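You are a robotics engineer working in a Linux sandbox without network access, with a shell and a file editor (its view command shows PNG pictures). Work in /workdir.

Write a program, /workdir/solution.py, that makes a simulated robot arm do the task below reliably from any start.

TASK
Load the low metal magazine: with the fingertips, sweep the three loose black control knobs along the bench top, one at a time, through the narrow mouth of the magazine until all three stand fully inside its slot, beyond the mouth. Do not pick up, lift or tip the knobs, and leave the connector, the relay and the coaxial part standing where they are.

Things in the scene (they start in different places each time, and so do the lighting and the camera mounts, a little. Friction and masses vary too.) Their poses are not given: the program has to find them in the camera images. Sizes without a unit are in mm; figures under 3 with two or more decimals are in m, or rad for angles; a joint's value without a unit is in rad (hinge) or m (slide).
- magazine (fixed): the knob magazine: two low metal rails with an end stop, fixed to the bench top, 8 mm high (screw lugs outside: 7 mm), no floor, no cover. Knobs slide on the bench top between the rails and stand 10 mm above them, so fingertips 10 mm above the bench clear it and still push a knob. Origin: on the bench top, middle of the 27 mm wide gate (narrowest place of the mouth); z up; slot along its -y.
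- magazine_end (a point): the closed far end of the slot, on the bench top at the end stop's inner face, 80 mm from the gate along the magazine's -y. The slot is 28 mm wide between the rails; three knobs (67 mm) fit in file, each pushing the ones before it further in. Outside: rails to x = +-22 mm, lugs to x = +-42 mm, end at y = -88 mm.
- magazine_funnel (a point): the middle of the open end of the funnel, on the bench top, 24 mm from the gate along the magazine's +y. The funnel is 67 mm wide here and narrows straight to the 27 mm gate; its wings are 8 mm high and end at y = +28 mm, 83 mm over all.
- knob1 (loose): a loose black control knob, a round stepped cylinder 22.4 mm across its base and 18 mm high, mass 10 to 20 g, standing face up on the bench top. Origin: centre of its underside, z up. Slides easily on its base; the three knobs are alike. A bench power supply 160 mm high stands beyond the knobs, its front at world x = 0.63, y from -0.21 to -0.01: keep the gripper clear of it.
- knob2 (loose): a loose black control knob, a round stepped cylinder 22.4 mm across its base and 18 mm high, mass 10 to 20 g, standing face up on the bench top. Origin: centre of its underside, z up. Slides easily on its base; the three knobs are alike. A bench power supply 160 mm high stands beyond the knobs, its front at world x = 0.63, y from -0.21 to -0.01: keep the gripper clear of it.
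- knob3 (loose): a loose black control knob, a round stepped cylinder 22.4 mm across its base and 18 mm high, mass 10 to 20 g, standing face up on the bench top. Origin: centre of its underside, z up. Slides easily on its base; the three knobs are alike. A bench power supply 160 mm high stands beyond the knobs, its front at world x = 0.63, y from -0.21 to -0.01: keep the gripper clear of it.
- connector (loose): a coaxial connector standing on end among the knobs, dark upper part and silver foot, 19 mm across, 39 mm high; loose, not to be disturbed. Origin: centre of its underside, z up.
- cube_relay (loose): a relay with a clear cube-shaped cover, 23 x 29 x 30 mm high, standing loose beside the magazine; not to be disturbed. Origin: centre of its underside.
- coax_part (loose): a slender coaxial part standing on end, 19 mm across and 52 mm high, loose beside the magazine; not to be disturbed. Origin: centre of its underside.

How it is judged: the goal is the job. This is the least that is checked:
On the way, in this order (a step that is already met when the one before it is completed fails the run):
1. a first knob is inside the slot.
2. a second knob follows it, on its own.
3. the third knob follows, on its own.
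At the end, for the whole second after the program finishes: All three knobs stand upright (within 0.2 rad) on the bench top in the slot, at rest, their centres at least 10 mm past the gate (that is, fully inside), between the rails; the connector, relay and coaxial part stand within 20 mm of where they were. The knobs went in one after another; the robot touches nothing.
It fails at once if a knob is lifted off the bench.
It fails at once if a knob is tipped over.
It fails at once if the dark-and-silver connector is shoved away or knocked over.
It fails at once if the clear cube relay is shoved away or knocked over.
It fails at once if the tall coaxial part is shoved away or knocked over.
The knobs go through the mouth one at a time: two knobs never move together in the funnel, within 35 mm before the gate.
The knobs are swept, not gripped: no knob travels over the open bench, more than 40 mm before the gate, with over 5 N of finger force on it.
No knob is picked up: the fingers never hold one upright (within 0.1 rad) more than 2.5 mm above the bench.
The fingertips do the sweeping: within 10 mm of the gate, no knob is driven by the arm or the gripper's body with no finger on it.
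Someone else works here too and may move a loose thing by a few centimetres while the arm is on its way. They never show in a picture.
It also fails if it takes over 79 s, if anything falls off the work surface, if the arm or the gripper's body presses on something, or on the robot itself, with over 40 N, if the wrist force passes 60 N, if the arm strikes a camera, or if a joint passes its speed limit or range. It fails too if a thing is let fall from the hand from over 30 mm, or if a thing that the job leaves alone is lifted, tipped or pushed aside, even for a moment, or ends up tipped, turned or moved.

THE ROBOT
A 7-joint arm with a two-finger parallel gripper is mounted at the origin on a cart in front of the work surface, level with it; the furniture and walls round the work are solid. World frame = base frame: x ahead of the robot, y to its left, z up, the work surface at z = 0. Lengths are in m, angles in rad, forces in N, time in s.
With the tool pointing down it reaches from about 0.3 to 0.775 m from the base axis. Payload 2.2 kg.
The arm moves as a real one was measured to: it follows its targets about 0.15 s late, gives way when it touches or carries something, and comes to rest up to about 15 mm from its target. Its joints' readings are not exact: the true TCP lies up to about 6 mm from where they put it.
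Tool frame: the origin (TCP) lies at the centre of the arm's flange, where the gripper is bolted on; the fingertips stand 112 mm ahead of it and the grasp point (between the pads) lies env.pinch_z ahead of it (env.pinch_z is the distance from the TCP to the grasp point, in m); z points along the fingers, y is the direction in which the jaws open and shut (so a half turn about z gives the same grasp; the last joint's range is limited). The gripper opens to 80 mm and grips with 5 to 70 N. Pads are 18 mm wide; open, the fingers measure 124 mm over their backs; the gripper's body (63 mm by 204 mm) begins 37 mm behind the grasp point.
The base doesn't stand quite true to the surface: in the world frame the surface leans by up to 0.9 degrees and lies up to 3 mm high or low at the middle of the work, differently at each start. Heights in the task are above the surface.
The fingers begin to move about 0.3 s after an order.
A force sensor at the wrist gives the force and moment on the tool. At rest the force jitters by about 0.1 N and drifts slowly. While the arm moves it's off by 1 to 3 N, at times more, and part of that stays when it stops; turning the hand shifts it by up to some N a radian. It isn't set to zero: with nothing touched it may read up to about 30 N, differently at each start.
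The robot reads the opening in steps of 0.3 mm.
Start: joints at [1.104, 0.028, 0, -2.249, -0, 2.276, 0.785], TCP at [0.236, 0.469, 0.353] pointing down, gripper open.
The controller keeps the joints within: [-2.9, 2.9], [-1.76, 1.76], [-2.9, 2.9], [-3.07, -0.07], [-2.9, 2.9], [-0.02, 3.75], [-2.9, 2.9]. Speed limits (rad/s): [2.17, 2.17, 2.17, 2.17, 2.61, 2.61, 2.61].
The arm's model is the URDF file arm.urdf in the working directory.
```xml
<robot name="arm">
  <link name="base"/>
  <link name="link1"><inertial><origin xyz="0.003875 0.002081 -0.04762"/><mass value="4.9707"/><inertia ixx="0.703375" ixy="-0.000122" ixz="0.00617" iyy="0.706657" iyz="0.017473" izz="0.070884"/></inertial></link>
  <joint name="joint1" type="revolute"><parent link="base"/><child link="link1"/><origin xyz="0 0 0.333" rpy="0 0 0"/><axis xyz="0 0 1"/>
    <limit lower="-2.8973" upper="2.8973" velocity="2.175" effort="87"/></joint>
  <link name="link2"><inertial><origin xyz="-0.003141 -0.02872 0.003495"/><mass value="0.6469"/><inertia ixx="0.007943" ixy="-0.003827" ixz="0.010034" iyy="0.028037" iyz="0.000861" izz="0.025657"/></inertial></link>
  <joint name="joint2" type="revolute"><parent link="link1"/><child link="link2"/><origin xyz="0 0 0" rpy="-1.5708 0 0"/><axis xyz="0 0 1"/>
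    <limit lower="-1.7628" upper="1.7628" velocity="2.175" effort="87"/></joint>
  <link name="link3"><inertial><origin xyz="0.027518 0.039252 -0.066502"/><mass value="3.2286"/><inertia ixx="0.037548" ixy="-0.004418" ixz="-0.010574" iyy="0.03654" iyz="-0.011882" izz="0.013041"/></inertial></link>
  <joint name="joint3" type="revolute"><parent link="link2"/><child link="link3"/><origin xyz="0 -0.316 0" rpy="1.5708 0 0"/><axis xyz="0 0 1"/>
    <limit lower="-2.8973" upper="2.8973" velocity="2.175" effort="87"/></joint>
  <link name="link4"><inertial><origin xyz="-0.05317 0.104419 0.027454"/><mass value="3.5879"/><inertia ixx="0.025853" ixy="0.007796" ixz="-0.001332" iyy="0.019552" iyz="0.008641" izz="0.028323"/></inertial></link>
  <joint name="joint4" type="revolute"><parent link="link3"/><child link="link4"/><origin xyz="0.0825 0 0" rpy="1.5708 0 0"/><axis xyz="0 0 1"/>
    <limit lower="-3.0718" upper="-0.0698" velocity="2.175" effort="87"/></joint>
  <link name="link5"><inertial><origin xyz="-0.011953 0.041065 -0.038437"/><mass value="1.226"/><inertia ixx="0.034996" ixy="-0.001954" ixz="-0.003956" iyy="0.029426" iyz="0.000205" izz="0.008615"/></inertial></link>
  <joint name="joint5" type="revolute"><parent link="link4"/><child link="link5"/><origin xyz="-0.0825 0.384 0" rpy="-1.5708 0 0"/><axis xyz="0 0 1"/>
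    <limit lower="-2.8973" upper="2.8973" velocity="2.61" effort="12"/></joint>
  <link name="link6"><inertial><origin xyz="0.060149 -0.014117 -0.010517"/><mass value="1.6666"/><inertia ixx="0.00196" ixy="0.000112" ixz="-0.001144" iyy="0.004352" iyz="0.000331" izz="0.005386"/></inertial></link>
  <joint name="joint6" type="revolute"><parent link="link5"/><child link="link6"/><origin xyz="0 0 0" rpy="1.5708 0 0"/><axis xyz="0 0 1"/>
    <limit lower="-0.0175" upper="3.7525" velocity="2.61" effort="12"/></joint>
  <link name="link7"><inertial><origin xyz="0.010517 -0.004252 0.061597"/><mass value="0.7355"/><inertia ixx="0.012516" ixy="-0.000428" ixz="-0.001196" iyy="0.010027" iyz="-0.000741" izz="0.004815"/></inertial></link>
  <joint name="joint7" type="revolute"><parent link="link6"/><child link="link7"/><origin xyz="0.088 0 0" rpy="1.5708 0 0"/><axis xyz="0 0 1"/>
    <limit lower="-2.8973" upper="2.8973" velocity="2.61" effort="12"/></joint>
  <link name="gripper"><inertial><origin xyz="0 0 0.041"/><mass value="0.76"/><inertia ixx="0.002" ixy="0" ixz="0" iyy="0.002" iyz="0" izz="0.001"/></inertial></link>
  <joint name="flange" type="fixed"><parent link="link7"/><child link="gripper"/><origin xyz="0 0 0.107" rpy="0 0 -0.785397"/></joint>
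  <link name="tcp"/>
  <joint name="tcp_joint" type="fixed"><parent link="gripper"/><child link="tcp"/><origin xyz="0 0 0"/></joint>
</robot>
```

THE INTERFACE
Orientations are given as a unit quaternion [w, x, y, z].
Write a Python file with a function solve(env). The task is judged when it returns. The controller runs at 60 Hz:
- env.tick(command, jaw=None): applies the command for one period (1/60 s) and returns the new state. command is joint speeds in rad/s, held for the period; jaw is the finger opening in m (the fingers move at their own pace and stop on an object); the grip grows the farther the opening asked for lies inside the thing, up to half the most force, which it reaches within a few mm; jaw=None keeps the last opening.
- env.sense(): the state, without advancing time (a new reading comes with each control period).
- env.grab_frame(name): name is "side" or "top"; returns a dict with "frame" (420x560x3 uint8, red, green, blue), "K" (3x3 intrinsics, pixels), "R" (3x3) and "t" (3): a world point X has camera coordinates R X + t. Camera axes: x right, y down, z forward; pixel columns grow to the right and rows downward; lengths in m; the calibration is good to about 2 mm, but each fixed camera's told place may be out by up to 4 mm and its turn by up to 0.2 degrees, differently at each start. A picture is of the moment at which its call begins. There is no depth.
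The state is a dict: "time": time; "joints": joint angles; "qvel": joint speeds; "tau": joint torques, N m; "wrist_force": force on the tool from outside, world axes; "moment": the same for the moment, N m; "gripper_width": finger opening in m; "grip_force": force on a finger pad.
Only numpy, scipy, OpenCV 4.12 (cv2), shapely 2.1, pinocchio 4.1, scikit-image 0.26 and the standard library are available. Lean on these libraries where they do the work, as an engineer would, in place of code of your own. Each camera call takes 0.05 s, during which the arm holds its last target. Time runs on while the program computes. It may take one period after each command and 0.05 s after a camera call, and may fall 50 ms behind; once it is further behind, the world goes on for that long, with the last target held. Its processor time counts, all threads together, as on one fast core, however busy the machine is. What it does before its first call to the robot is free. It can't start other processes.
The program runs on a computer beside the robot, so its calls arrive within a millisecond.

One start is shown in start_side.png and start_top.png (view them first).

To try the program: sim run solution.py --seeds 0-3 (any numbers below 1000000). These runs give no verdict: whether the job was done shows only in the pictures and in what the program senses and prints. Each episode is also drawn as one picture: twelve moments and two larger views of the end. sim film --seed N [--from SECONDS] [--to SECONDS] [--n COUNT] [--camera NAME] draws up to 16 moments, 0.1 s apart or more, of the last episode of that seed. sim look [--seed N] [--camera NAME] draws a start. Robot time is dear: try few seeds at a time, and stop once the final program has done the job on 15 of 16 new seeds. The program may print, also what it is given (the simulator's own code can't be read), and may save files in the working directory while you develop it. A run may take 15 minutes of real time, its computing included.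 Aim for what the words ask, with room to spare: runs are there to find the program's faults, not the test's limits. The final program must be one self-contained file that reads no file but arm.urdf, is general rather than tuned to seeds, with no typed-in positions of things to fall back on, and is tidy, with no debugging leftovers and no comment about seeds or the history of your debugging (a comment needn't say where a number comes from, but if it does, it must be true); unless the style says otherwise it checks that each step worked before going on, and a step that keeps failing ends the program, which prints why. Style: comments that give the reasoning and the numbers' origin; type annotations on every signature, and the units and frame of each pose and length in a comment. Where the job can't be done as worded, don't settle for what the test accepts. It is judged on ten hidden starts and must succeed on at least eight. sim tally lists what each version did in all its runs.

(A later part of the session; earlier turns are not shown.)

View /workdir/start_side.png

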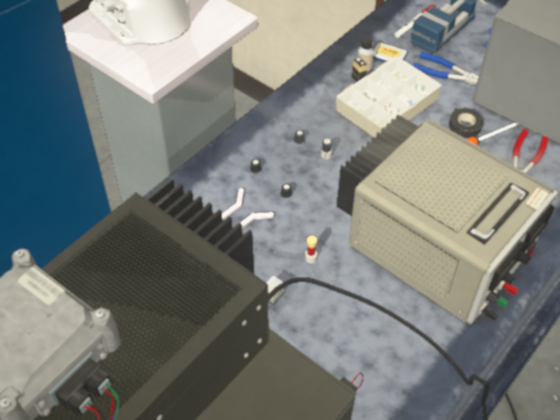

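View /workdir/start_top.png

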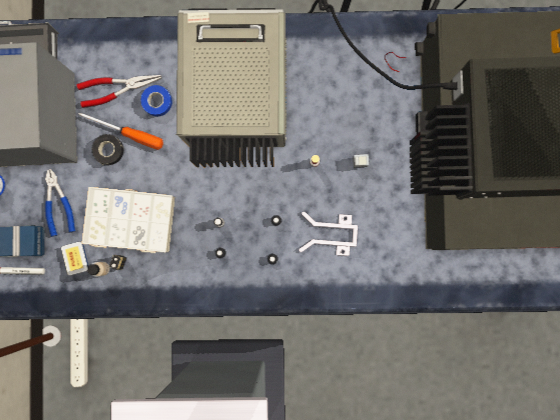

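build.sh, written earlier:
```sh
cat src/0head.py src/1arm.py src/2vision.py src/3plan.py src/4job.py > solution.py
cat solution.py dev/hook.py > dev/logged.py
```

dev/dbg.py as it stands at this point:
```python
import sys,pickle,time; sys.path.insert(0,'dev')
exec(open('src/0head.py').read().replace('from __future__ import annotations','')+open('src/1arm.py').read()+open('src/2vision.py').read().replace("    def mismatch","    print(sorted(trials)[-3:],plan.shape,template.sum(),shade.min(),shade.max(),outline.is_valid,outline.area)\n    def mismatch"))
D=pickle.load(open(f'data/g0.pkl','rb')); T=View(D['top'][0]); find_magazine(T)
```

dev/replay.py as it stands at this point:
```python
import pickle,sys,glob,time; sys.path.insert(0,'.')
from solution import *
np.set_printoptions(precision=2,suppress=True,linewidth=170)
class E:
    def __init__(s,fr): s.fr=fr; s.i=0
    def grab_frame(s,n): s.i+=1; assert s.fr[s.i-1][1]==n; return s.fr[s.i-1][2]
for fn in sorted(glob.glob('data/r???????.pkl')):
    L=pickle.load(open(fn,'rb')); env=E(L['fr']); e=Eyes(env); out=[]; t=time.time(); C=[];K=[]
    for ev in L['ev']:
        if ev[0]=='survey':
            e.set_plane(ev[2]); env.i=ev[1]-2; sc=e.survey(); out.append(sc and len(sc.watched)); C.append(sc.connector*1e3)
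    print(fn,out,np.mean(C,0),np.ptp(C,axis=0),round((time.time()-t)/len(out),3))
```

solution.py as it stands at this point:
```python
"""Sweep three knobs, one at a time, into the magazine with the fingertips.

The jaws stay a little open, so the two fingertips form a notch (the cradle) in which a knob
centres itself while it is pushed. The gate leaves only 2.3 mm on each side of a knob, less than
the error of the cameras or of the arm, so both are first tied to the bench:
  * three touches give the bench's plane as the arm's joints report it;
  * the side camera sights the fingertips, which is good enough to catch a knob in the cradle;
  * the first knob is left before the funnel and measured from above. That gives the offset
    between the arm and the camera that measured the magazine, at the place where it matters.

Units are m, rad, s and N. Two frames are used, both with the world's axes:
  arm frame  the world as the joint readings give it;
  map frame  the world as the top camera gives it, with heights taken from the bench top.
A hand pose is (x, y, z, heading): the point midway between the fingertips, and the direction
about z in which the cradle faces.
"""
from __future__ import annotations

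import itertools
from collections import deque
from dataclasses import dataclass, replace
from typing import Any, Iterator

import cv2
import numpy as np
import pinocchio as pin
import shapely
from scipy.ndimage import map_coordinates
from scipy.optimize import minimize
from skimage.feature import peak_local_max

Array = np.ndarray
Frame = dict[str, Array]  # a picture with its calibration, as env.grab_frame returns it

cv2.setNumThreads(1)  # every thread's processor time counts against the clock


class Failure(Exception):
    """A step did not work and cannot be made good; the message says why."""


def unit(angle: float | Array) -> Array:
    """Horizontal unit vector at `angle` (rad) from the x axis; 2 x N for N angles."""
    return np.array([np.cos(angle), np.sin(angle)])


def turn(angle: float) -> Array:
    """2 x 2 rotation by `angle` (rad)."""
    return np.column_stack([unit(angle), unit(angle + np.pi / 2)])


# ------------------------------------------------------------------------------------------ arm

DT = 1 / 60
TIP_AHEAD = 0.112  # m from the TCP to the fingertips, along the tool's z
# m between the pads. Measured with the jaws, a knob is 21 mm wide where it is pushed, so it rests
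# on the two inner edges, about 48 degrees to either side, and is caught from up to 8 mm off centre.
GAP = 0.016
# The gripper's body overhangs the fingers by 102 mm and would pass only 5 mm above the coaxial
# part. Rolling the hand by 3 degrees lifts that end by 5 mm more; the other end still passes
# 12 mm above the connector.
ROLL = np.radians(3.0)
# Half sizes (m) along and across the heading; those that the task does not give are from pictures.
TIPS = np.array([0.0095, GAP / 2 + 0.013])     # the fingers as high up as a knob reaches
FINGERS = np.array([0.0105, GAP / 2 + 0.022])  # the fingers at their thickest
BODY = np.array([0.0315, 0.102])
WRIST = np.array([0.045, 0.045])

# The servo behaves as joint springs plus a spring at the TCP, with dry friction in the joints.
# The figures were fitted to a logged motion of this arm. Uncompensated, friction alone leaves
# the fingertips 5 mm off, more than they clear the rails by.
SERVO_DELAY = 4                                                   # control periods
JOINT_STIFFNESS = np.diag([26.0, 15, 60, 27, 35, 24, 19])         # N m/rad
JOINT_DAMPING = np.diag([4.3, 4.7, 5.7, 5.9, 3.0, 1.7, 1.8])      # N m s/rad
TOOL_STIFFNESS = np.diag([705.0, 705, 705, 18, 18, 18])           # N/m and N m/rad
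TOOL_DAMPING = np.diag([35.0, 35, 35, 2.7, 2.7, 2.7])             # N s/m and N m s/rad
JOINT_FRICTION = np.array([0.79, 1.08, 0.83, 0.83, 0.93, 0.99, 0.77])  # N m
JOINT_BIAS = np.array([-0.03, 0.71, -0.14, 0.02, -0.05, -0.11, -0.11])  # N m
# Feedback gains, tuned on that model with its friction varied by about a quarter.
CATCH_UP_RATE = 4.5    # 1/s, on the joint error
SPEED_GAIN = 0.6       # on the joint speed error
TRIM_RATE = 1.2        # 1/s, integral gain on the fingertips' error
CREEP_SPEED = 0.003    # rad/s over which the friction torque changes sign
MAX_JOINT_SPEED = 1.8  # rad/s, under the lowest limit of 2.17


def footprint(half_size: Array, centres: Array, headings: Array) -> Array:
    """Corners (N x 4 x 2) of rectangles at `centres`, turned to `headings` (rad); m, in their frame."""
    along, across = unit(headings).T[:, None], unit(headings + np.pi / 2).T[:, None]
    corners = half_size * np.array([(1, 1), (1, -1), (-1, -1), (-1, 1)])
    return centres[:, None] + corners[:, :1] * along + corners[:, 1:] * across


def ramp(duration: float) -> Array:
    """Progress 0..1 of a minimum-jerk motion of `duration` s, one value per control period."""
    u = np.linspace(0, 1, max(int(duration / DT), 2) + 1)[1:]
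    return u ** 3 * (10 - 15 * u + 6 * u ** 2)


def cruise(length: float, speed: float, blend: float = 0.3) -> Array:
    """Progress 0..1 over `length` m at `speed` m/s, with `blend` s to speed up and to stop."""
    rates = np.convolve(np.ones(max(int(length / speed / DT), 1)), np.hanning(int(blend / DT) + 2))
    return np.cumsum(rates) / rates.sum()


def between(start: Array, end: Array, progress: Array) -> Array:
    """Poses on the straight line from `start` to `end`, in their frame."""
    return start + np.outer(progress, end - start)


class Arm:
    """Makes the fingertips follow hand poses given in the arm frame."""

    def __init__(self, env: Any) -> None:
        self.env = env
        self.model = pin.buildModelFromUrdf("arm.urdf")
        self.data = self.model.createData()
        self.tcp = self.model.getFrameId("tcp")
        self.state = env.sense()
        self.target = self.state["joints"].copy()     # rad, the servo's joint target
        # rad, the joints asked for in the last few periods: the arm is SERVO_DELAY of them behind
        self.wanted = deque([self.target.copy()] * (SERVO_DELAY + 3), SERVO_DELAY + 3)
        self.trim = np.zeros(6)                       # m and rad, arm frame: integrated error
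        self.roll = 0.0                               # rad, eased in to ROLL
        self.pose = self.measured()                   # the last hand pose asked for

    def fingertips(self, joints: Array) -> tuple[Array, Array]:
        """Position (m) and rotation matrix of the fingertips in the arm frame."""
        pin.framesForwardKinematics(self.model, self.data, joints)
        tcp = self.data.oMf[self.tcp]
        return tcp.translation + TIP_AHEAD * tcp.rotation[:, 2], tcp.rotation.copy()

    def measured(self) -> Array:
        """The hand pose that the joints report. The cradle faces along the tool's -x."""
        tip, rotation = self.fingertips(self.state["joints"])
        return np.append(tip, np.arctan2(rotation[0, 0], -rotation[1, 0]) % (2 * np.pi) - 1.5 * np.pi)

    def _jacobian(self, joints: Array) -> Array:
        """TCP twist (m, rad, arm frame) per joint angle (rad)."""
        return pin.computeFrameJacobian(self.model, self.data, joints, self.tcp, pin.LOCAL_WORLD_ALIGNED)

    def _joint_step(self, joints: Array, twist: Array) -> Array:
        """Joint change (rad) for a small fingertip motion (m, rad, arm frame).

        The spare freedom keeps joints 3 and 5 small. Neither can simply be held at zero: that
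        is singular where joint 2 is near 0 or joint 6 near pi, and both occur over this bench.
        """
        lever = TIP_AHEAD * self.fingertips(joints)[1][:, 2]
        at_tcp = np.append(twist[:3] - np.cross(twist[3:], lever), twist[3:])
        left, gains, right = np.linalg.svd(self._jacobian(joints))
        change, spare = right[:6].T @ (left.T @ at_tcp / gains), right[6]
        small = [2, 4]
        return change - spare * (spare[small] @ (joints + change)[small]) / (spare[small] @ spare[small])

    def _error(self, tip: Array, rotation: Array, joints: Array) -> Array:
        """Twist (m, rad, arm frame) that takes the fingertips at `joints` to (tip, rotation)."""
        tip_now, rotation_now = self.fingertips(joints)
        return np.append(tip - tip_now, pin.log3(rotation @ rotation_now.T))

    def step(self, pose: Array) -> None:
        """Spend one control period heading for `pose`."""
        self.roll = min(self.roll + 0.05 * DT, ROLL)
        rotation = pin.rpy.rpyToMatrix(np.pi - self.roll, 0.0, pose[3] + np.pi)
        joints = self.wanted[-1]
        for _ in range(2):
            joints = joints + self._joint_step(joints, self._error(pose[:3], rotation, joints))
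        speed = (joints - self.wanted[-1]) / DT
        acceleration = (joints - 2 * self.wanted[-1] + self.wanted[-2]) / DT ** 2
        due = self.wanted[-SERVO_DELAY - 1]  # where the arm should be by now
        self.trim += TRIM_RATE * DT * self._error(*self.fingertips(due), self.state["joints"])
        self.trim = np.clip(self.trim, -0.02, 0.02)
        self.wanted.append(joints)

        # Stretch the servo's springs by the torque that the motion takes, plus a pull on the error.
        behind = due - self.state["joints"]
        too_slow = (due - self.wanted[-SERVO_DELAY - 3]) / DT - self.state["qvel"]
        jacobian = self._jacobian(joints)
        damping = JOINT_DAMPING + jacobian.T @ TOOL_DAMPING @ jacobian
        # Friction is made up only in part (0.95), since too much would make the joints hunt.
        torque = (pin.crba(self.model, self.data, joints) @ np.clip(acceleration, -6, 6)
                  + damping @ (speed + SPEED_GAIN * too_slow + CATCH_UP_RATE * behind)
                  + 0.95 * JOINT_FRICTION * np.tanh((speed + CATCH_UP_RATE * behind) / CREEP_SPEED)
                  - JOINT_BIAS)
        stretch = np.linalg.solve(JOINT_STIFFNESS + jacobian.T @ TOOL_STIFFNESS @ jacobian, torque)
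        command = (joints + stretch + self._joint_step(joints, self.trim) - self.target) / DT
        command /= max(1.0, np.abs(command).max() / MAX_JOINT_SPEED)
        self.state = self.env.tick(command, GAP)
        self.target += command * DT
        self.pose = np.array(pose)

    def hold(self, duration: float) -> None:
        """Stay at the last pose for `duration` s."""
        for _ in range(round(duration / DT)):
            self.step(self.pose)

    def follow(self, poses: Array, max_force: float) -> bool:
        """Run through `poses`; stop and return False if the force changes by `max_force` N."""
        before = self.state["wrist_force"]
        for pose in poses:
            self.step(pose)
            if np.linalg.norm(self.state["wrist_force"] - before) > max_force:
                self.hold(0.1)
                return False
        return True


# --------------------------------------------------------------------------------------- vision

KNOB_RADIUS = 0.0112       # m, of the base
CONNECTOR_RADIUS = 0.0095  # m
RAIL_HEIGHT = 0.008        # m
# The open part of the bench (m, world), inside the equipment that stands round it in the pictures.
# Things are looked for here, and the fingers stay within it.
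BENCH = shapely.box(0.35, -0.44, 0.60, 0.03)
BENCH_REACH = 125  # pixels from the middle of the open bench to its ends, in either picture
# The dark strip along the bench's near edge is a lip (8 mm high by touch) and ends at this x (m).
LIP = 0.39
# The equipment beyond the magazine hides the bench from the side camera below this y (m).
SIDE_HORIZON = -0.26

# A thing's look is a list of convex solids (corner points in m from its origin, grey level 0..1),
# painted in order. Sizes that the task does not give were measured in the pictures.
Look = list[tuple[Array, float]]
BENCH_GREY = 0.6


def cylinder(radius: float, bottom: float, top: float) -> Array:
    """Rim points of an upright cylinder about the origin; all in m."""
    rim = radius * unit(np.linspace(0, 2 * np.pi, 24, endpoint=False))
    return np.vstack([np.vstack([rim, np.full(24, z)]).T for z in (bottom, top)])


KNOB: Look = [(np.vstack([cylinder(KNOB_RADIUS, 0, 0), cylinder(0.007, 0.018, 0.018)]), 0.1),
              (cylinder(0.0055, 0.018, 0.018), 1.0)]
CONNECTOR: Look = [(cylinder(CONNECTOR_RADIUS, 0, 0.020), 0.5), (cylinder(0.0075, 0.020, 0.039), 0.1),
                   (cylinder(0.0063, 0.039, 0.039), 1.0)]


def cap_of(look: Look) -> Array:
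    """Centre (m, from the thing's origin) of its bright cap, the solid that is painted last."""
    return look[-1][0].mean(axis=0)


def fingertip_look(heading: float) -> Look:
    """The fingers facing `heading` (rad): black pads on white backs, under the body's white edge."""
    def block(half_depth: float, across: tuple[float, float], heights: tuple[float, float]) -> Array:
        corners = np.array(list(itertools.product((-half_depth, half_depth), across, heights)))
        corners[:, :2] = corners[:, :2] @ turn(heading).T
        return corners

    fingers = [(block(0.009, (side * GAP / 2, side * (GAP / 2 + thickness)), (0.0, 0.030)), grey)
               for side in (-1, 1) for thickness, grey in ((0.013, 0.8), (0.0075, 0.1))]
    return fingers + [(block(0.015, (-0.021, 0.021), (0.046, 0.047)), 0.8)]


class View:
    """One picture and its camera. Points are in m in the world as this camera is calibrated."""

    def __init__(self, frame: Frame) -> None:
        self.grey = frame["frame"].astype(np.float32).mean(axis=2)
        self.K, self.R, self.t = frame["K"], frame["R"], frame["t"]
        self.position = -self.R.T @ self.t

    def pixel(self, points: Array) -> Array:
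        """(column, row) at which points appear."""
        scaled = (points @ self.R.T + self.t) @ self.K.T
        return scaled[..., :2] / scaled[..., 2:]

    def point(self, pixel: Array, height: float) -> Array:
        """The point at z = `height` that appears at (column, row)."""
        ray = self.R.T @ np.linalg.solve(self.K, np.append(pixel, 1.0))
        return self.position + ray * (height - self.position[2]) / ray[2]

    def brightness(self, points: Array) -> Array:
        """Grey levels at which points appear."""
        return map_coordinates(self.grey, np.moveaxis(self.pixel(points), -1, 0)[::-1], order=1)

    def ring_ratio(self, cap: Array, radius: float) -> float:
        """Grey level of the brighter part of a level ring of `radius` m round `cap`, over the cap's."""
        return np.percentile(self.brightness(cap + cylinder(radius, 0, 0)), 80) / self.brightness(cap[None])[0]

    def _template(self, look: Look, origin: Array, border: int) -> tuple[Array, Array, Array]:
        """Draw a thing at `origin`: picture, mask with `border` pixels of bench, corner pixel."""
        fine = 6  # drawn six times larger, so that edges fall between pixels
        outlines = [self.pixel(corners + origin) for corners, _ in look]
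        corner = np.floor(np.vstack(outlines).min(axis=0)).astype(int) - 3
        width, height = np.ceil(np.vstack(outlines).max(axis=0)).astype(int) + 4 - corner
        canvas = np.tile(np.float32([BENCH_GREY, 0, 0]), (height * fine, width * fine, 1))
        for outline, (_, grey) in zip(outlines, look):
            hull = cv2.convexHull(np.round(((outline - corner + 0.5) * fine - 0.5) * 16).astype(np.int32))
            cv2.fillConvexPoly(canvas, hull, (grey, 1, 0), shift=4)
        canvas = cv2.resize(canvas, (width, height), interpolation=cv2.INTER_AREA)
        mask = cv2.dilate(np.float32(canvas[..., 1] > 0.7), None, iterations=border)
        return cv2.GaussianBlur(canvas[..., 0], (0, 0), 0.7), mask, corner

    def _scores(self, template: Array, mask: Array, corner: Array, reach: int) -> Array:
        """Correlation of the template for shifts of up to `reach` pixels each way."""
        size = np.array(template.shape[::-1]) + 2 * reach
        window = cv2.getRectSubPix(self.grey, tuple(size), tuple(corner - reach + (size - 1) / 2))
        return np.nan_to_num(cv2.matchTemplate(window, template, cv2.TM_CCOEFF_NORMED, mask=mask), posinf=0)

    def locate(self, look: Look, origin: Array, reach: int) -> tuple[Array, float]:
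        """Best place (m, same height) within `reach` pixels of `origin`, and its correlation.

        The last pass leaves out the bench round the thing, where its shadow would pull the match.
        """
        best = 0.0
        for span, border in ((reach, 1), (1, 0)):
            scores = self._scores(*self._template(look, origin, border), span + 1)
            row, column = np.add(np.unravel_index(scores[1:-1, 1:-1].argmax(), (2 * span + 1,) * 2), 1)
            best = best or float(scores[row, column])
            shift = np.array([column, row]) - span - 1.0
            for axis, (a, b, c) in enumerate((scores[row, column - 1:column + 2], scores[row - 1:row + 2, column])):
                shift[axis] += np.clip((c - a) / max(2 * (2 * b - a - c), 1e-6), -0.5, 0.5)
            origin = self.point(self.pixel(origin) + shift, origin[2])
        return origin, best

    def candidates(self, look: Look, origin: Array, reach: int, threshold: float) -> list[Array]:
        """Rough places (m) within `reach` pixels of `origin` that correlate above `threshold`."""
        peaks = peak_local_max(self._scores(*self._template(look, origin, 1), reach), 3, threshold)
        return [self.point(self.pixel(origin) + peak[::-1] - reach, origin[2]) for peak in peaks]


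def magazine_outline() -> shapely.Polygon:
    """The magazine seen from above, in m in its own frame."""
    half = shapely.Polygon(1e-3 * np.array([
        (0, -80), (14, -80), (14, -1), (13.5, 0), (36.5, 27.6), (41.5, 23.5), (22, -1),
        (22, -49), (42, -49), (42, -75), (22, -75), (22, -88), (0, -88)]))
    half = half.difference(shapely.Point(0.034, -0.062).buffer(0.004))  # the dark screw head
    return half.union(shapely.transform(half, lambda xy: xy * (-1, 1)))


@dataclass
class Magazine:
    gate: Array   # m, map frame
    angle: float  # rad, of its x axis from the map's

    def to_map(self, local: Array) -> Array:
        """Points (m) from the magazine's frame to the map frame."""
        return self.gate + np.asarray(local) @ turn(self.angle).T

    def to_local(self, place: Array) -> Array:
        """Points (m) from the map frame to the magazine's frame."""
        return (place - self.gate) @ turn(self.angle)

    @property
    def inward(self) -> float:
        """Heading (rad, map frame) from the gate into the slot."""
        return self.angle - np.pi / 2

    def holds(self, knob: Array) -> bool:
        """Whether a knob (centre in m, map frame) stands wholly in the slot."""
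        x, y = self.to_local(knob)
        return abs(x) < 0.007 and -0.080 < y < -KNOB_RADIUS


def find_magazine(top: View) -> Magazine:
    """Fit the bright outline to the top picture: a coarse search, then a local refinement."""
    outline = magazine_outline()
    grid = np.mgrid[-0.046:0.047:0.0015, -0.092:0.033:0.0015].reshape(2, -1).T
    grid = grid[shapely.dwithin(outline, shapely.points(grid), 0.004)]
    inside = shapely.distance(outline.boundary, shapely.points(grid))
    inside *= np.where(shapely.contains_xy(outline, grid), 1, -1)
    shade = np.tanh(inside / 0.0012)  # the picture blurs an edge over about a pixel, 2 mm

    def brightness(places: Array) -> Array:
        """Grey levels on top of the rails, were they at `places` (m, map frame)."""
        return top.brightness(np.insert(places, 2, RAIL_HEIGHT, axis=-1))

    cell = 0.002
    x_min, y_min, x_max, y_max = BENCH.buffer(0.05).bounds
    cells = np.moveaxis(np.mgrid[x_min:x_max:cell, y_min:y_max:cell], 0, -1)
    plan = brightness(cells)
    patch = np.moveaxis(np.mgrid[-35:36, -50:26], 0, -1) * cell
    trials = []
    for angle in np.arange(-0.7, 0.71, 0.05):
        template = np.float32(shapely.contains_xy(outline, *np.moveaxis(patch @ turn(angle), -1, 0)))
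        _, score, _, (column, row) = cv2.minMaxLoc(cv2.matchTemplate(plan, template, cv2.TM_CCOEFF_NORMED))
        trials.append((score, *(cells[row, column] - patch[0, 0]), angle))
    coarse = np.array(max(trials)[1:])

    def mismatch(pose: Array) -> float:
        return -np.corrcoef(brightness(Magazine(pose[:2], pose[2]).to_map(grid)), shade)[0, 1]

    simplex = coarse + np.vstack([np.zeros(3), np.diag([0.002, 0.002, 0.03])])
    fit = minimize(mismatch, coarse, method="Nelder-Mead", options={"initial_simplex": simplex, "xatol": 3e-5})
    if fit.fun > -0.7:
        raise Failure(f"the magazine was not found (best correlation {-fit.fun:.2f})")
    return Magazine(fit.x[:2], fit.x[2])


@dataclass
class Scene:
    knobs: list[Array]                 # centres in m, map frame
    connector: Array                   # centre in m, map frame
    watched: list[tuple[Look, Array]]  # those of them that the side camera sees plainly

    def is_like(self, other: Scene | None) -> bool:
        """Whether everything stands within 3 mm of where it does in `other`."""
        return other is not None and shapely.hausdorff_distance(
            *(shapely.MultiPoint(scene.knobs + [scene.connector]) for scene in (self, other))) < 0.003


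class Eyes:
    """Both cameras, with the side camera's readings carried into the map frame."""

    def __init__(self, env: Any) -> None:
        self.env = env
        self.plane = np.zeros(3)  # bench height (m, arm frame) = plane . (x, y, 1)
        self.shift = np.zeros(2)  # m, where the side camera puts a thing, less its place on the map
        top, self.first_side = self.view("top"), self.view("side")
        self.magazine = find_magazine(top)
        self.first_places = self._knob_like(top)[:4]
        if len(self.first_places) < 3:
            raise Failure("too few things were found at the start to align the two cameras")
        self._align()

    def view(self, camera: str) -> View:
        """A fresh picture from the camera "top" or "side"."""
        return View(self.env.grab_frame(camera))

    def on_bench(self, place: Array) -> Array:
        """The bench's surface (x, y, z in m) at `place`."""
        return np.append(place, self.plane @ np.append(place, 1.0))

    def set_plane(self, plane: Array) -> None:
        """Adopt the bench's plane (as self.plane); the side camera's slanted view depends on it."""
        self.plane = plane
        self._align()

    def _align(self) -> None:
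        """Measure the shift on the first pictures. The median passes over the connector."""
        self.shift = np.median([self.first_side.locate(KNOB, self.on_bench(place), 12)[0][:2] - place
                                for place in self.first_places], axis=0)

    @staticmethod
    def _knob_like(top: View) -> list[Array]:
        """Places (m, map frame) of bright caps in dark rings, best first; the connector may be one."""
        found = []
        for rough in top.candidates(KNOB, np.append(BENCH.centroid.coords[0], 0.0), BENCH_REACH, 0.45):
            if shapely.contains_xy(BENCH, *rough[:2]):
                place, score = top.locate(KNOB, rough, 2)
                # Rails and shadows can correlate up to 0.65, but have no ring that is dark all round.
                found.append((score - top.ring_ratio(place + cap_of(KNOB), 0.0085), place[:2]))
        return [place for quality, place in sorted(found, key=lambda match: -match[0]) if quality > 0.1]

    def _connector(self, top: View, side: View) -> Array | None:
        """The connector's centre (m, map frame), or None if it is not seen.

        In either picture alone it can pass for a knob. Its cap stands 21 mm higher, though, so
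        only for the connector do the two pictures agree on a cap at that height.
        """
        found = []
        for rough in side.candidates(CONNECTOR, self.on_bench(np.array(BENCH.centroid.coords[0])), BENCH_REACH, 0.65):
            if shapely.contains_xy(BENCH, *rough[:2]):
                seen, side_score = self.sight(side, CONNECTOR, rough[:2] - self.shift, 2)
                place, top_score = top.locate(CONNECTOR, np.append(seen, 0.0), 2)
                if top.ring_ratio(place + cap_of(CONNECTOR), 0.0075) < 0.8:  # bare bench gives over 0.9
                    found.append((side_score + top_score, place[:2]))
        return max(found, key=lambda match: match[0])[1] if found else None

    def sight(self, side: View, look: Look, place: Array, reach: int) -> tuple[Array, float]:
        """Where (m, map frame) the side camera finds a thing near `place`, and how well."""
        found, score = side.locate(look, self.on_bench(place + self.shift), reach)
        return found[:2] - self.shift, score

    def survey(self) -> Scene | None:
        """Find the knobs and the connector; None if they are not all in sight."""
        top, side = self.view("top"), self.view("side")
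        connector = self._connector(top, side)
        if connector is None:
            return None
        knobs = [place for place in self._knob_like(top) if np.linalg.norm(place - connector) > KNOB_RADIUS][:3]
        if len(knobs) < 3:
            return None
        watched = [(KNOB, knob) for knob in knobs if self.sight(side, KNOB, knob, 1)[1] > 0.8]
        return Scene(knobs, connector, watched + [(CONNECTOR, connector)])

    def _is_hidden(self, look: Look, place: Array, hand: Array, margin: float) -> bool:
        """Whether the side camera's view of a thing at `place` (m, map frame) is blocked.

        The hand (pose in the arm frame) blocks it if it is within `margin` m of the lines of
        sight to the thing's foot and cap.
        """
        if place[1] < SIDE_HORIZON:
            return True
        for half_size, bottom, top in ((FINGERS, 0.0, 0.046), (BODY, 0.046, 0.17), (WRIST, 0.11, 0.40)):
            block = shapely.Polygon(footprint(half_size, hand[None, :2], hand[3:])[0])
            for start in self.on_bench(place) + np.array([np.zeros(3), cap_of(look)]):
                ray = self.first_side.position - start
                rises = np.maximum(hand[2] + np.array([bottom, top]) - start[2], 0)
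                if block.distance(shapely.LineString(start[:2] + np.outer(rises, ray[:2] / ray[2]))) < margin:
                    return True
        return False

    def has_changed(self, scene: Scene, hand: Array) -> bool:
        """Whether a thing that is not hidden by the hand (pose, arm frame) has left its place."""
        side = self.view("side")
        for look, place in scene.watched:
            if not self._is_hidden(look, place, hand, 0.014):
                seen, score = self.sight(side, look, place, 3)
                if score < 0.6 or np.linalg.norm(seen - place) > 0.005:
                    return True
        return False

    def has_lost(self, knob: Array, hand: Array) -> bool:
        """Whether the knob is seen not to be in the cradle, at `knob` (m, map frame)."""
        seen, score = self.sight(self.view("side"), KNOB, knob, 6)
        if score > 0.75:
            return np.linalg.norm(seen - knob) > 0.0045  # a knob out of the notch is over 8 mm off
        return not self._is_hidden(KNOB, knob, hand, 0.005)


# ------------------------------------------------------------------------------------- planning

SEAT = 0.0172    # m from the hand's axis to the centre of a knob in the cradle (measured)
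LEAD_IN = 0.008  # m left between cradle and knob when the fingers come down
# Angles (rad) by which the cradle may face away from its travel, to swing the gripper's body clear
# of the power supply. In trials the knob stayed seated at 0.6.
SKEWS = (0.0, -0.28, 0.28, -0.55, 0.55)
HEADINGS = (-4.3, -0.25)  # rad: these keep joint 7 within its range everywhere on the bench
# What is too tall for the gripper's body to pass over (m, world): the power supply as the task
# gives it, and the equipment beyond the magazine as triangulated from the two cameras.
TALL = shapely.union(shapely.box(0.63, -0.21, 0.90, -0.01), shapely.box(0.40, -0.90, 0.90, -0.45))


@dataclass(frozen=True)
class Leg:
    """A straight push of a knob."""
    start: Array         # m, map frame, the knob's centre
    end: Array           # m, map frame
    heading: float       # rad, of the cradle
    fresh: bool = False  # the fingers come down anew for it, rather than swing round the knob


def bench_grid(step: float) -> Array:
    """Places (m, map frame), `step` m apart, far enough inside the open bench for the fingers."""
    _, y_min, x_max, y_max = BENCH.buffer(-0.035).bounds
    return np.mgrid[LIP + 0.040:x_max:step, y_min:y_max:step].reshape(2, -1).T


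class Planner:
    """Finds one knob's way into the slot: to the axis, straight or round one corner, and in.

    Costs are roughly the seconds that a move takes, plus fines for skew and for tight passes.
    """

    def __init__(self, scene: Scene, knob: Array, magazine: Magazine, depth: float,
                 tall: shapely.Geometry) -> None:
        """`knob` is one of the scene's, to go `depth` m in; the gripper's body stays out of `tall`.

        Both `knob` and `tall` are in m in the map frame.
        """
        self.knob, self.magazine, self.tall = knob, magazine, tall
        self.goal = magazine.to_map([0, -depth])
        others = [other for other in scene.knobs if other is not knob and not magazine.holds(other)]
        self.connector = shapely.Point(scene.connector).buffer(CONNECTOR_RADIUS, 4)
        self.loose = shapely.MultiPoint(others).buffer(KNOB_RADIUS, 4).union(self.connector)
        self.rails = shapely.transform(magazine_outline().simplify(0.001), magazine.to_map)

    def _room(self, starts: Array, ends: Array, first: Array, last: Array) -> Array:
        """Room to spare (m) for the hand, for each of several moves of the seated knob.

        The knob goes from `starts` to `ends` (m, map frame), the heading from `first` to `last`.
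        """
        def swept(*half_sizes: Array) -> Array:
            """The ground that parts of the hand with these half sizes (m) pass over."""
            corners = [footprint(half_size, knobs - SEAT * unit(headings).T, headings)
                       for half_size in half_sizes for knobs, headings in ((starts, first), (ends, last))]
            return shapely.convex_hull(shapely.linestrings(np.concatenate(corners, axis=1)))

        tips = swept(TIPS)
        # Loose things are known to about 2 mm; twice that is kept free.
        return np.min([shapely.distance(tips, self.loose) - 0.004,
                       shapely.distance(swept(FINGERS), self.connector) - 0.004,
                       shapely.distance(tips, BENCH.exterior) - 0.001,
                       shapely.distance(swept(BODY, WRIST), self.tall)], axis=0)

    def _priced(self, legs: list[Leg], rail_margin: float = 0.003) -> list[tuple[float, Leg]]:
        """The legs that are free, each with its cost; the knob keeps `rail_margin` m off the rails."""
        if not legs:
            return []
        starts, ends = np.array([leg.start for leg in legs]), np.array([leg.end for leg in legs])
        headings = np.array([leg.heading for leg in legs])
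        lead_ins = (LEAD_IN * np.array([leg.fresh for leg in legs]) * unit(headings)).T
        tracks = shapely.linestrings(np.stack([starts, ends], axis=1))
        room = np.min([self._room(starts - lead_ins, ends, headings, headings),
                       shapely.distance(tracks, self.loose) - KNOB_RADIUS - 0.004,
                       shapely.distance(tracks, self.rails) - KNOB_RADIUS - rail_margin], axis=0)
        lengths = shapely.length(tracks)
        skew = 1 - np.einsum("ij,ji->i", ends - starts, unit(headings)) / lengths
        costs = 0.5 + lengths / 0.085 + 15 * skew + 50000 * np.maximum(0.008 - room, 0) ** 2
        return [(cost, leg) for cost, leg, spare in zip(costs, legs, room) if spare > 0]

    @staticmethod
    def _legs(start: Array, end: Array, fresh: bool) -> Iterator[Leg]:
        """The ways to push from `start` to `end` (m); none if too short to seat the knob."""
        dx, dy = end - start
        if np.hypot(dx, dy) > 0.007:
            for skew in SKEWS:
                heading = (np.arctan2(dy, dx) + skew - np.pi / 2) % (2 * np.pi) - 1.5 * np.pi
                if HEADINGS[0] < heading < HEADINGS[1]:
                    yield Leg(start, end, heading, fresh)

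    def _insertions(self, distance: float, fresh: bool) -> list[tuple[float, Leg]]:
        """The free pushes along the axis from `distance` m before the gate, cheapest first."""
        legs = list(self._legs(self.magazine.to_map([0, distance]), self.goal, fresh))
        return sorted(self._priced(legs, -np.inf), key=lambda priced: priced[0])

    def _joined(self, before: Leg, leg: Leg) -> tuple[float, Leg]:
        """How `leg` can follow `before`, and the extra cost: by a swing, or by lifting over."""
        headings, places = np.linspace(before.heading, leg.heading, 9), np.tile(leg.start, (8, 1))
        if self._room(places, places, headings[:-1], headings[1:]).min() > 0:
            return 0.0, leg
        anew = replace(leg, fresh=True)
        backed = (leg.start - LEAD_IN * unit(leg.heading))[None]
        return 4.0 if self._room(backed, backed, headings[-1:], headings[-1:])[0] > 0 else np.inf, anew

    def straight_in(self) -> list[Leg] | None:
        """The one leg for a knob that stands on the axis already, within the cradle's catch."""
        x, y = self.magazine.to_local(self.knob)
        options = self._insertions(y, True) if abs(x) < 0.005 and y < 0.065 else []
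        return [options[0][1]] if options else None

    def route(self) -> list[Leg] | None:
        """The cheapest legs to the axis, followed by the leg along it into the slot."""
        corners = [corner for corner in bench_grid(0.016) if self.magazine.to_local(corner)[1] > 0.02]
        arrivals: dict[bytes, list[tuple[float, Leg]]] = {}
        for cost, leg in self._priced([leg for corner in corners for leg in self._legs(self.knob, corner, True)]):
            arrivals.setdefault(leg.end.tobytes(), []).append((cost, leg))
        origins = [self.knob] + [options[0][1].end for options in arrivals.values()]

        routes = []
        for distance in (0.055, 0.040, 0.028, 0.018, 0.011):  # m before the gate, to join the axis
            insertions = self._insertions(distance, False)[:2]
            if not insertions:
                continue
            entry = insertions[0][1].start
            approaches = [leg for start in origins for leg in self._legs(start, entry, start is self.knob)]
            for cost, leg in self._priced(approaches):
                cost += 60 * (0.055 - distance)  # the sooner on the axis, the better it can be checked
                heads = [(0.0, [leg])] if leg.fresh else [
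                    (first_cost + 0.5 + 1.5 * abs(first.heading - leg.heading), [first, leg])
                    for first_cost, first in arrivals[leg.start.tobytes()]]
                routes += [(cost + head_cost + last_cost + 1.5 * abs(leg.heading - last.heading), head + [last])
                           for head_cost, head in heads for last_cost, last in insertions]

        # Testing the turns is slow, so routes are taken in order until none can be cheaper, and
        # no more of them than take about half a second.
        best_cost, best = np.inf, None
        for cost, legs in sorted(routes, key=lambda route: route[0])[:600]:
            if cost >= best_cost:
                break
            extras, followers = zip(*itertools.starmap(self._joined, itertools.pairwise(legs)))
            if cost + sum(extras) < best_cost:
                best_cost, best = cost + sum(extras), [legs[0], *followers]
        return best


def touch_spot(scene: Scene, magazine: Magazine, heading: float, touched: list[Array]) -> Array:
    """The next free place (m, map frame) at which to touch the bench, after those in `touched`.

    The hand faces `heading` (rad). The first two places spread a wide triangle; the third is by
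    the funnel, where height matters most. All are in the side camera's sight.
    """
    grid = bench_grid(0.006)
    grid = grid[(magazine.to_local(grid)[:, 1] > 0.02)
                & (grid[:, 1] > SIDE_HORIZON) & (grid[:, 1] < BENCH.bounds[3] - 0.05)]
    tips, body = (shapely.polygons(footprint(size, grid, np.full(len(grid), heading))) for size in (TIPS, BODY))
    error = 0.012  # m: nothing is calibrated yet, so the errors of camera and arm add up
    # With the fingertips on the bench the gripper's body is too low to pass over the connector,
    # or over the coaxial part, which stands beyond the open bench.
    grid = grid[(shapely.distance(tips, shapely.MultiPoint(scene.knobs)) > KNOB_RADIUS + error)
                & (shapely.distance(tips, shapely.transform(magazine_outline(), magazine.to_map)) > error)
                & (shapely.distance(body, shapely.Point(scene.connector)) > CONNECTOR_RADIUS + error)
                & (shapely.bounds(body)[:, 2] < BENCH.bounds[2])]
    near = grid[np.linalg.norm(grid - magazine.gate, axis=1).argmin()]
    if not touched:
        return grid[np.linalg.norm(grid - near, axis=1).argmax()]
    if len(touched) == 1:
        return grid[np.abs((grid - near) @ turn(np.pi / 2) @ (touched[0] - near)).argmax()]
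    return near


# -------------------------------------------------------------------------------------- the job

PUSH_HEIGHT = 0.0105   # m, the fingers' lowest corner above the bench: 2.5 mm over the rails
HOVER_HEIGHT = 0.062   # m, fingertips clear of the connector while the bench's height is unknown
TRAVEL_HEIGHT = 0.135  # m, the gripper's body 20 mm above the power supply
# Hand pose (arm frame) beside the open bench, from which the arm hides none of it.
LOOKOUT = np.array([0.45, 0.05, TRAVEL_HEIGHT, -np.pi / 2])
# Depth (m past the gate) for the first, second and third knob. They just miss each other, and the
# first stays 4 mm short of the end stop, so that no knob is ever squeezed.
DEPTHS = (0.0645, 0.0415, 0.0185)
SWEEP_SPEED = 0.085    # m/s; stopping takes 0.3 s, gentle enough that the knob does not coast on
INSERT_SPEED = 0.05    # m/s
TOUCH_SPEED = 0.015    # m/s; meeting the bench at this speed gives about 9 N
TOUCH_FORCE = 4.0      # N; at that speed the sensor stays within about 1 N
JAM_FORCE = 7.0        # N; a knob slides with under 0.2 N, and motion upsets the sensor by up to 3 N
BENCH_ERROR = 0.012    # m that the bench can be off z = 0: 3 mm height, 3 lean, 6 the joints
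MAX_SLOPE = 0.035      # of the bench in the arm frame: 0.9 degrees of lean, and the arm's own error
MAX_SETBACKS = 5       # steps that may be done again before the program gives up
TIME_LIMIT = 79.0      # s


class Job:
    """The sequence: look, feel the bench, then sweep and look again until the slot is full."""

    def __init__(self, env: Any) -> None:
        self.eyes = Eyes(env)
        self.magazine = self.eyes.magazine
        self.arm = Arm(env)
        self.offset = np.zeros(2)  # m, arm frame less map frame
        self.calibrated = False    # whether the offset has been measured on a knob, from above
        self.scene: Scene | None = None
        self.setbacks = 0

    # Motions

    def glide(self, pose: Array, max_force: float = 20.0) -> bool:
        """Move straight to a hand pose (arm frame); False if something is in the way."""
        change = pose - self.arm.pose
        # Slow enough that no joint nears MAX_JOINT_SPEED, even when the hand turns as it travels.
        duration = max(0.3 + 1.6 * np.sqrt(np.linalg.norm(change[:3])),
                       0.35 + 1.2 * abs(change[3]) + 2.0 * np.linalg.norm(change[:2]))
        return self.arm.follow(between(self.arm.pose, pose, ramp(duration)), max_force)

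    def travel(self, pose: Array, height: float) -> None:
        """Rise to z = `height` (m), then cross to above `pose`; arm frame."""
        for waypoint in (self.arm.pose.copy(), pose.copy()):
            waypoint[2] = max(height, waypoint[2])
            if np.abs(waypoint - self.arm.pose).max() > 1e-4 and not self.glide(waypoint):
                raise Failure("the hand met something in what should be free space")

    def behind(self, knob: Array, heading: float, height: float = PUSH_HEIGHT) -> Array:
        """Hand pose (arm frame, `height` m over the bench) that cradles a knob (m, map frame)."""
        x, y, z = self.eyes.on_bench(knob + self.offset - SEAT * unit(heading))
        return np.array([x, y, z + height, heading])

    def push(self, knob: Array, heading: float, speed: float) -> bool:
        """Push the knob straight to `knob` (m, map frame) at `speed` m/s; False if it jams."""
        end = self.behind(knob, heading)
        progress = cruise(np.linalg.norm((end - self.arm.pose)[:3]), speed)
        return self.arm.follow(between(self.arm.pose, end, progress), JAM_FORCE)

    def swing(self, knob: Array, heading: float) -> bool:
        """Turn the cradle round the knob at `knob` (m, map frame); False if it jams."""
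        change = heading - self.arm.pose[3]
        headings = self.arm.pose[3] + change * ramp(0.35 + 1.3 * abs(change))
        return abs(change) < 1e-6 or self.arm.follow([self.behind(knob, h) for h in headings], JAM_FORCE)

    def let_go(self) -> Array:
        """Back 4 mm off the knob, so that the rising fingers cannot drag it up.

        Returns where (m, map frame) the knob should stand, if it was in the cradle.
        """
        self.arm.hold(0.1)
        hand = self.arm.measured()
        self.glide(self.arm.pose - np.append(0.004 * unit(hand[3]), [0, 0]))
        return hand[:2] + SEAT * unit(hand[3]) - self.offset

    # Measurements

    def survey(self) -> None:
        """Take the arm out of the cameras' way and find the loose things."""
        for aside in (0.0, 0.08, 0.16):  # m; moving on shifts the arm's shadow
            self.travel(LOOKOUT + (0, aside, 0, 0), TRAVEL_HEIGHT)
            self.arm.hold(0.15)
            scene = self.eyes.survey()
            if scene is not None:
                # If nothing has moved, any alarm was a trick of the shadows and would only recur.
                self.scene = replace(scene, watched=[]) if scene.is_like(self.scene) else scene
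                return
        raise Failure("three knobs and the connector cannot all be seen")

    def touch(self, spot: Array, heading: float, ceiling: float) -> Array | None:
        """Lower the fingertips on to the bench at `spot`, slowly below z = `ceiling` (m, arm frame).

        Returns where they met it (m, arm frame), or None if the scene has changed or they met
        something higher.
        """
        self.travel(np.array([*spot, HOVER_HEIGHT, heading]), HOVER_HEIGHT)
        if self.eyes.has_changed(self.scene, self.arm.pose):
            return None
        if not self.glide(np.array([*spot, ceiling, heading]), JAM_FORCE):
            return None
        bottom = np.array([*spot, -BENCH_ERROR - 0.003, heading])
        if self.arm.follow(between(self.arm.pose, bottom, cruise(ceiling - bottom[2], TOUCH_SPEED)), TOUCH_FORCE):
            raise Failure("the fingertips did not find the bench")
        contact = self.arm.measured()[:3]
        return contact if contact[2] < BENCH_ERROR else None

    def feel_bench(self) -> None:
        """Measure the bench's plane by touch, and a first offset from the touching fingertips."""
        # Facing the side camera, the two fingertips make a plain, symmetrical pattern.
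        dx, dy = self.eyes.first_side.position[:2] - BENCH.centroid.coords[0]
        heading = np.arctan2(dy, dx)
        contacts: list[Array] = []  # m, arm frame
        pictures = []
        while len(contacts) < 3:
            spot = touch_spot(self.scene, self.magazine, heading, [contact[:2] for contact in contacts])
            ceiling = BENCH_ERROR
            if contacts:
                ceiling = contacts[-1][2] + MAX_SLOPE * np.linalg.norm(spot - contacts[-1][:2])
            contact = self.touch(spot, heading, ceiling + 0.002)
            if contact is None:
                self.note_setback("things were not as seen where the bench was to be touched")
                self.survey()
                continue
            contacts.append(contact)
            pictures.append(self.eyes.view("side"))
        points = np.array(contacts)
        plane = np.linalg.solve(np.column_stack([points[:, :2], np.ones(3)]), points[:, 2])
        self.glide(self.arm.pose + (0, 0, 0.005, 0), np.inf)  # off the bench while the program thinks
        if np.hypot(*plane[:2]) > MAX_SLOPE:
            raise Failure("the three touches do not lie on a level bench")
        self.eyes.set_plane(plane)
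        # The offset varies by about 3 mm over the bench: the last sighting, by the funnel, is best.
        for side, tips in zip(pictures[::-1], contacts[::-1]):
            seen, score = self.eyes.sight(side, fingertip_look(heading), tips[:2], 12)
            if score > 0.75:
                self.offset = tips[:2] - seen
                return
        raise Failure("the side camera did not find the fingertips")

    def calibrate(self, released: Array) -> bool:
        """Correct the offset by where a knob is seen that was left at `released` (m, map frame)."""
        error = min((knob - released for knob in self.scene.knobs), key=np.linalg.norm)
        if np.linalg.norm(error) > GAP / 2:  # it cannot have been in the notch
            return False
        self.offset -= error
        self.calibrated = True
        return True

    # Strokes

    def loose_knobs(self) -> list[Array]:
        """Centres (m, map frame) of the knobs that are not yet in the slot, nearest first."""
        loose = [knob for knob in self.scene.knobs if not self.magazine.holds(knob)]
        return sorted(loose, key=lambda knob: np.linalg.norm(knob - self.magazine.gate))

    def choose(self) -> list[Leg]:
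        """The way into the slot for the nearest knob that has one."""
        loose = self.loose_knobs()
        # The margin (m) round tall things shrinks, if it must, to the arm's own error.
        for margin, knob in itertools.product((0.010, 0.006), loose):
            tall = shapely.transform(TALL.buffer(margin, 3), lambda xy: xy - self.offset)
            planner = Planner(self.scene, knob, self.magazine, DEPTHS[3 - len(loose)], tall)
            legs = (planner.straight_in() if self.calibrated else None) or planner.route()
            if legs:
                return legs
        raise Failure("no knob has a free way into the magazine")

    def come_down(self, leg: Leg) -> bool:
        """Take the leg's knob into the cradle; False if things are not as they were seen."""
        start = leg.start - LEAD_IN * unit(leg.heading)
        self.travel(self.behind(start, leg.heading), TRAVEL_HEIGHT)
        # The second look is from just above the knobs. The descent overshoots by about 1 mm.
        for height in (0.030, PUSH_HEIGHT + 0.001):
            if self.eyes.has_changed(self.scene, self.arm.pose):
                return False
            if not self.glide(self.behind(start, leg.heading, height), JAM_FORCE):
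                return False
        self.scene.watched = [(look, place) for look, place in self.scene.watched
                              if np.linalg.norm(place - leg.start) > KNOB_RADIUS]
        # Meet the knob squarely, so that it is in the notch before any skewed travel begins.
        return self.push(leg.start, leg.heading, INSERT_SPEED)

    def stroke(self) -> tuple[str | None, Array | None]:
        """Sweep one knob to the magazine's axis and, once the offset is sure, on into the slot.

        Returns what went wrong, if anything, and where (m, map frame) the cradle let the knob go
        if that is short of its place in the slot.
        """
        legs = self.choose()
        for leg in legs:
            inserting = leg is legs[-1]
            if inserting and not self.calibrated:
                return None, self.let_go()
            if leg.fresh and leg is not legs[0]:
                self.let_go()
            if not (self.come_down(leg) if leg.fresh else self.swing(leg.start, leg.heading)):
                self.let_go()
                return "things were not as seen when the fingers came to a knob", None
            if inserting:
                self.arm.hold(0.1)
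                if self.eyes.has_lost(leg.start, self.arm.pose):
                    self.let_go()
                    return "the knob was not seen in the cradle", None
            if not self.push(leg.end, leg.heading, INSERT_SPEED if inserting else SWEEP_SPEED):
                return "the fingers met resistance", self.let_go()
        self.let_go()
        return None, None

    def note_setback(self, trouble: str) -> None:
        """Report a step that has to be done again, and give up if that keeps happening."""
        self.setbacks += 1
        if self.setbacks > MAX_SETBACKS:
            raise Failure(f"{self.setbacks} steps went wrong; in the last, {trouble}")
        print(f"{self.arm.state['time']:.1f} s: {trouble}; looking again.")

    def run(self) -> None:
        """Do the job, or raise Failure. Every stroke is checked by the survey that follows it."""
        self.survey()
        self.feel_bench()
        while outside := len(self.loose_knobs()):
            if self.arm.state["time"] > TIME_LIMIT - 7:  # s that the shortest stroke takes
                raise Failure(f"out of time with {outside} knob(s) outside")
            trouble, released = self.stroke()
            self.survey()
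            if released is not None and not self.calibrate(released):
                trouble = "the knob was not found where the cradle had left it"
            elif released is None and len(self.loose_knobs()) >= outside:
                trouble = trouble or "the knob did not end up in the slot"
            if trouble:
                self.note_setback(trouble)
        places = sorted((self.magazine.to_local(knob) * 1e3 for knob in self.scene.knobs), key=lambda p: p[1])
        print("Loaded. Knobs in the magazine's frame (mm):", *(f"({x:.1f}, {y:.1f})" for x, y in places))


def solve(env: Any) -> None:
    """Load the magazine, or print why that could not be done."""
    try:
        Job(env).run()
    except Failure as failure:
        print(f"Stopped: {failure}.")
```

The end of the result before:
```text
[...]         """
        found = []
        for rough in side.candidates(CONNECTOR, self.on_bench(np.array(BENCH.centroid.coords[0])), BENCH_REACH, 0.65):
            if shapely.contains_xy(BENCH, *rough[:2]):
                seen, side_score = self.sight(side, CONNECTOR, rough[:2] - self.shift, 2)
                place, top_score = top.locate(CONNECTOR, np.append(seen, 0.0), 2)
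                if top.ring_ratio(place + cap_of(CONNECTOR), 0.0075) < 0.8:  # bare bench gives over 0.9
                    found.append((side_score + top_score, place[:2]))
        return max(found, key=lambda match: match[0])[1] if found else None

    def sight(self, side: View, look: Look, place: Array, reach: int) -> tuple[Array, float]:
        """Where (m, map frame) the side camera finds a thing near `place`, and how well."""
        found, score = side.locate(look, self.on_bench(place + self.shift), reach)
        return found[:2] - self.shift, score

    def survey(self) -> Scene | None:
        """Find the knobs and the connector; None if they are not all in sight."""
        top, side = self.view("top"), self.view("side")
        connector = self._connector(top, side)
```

```bash
cd /workdir; python3 - <<'E'
s=open('src/2vision.py').read()
s=s.replace('''def find_magazine(top: View) -> Magazine:
    """Fit the bright outline to the top picture: a coarse search, then a local refinement."""''','''def find_magazine(top: View) -> tuple[Magazine, float]:
    """Fit the bright outline to a top picture, coarsely and then finely; also gives the correlation."""''')
s=s.replace('''    if fit.fun > -0.7:
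        raise Failure(f"the magazine was not found (best correlation {-fit.fun:.2f})")
    return Magazine(fit.x[:2], fit.x[2])''','''    return Magazine(fit.x[:2], fit.x[2]), -fit.fun''')
s=s.replace('''    def mismatch(pose: Array) -> float:
''','''    def mismatch(pose: Array) -> float:
        """Negative correlation for the gate's x, y (m, map frame) and the angle (rad)."""
''')
s=s.replace('''        top, self.first_side = self.view("top"), self.view("side")
        self.magazine = find_magazine(top)
        self.first_places = self._knob_like(top)[:4]
''','''        self.first_top, self.first_side = self.view("top"), self.view("side")
        self.first_places = self._knob_like(self.first_top)[:4]  # m, map frame
''')
s=s.replace('''    def survey(self)''','''    def magazine(self) -> Magazine:
        """The better fit from the first picture and a fresh one: the arm's shadow may spoil either."""
        magazine, score = max(map(find_magazine, (self.first_top, self.view("top"))), key=lambda fit: fit[1])
        if score < 0.7:
            raise Failure(f"the magazine was not found (best correlation {score:.2f})")
        return magazine

    def survey(self)''')
s=s.replace('''            for axis, (a, b, c) in enumerate((scores[row, column - 1:column + 2], scores[row - 1:row + 2, column])):
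''','''            neighbours = scores[row, column - 1:column + 2], scores[row - 1:row + 2, column]
            for axis, (a, b, c) in enumerate(neighbours):  # the top of a parabola through the three
''')
s=s.replace('''        for rough in side.candidates(CONNECTOR, self.on_bench(np.array(BENCH.centroid.coords[0])), BENCH_REACH, 0.65):''','''        for rough in side.candidates(CONNECTOR, self.on_bench(BENCH_MIDDLE), BENCH_REACH, 0.65):''')
s=s.replace("np.append(BENCH.centroid.coords[0], 0.0)","np.append(BENCH_MIDDLE, 0.0)").replace("BENCH_REACH = 125 ","BENCH_MIDDLE = np.array(BENCH.centroid.coords[0])  # m, world\nBENCH_REACH = 125 ")
open('src/2vision.py','w').write(s)
s=open('src/4job.py').read()
s=s.replace("BENCH.centroid.coords[0]","BENCH_MIDDLE")
s=s.replace('''        self.magazine = self.eyes.magazine
''','').replace('''        self.setbacks = 0
''','''        self.setbacks = 0
        self.survey()
        self.magazine = self.eyes.magazine()
''').replace('''        self.survey()
        self.feel_bench()''','''        self.feel_bench()''')
a=s.index("        for waypoint in"); b=s.index("    def behind")
s=s[:a]+'''        if self.arm.pose[2] < height:
            # Straight up is always free, and leaving a contact would trip a force limit.
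            self.glide(np.array([*self.arm.pose[:2], height, self.arm.pose[3]]), np.inf)
        if not self.glide(np.array([*pose[:2], height, pose[3]]), 20.0):
            raise Failure("the hand met something in what should be free space")

'''+s[b:]
s=s.replace("def glide(self, pose: Array, max_force: float = 20.0)","def glide(self, pose: Array, max_force: float)").replace("(arm frame); False if something is in the way.","(arm frame); False if the force changes by `max_force` N.")
s=s.replace("np.append(0.004 * unit(hand[3]), [0, 0]))","np.append(0.004 * unit(hand[3]), [0, 0]), np.inf)")
s=s.replace('''        self.scene: Scene | None = None
''','''        self.scene: Scene | None = None  # the last survey
''')
s=s.replace("""        if self.arm.follow(between(self.arm.pose, bottom, cruise(ceiling - bottom[2], TOUCH_SPEED)), TOUCH_FORCE):""","""        creep = between(self.arm.pose, bottom, cruise(ceiling - bottom[2], TOUCH_SPEED))
        if self.arm.follow(creep, TOUCH_FORCE):""")
s=s.replace("if self.arm.pose[2] < height:","if self.arm.pose[2] < height - 0.001:")
open('src/4job.py','w').write(s)
E
sh dev/build.sh; awk 'length>112' solution.py; python3 - <<'E'
import pickle,glob,ast
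from solution import *
np.set_printoptions(precision=2,suppress=True)
for fn in sorted(glob.glob('data/r???????.pkl')):
    L=pickle.load(open(fn,'rb')); (a,s),(b,t)=[find_magazine(View(L['fr'][i][2])) for i in(0,2)]; print(round(s,2),round(t,2),(a.gate-b.gate)*1e3,round(a.angle-b.angle,4))
for n in ast.walk(ast.parse(open('solution.py').read())):
    if isinstance(n,ast.FunctionDef) and (n.returns is None or any(a.annotation is None and a.arg!='self' for a in n.args.args)): print('unannotated',n.name)
E
sim run solution.py --seeds 1000-1003
```

```text
        for cost, leg in self._priced([leg for corner in corners for leg in self._legs(self.knob, corner, True)]):
0.9 0.9 [-0.01 -0.  ] -0.0
0.91 0.91 [ 0.   -0.01] 0.0
0.95 0.95 [-0.    0.01] 0.0001
0.92 0.92 [-0. -0.] -0.0
0.91 0.91 [-0.01  0.01] -0.0
0.89 0.89 [-0.  0.] 0.0001
0.9 0.9 [ 0.   -0.01] 0.0001
0.93 0.93 [0. 0.] -0.0001
0.95 0.94 [0.04 0.06] -0.001
0.92 0.92 [0.01 0.  ] -0.0002
seed 1000: ran (52.6 s, 0.55 s of it while the program computed)
  peaks (forces smoothed over 0.04 s; joint_speed as a share of its limit): {'wrist_N': 8.99, 'joint_speed': 0.61}; upsets: ['knob1 was moved 30 mm at 1.6 s']
  printed:
    Loaded. Knobs in the magazine's frame (mm): (0.7, -63.5) (0.4, -40.5) (0.3, -17.7)
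seed 1001: ran (56.51 s, 0.69 s of it while the program computed)
  peaks (forces smoothed over 0.04 s; joint_speed as a share of its limit): {'wrist_N': 10.18, 'joint_speed': 0.61}; upsets: ['knob1 was moved 31 mm at 3.1 s']
  printed:
    3.7 s: things were not as seen where the bench was to be touched; looking again.
    Loaded. Knobs in the magazine's frame (mm): (1.1, -63.6) (0.8, -40.6) (0.7, -18.0)
seed 1002: ran (57.14 s, 0.54 s of it while the program computed)
  peaks (forces smoothed over 0.04 s; joint_speed as a share of its limit): {'wrist_N': 7.76, 'joint_speed': 0.61}
  printed:
    Loaded. Knobs in the magazine's frame (mm): (1.1, -64.2) (1.0, -41.3) (0.8, -18.4)
seed 1003: ran (55.58 s, 0.58 s of it while the program computed)
  peaks (forces smoothed over 0.04 s; joint_speed as a share of its limit): {'wrist_N': 8.27, 'joint_speed': 0.61}; upsets: ['knob1 was moved 34 mm at 1.5 s']
  printed:
    Loaded. Knobs in the magazine's frame (mm): (1.5, -63.3) (1.2, -40.3) (0.9, -17.7)
seed 1000 drawn, picture: /workdir/pics/film_32_1000.png
seed 1001 drawn, picture: /workdir/pics/film_32_1001.png
seed 1002 drawn, picture: /workdir/pics/film_32_1002.png
seed 1003 drawn, picture: /workdir/pics/film_32_1003.png
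4 run
```

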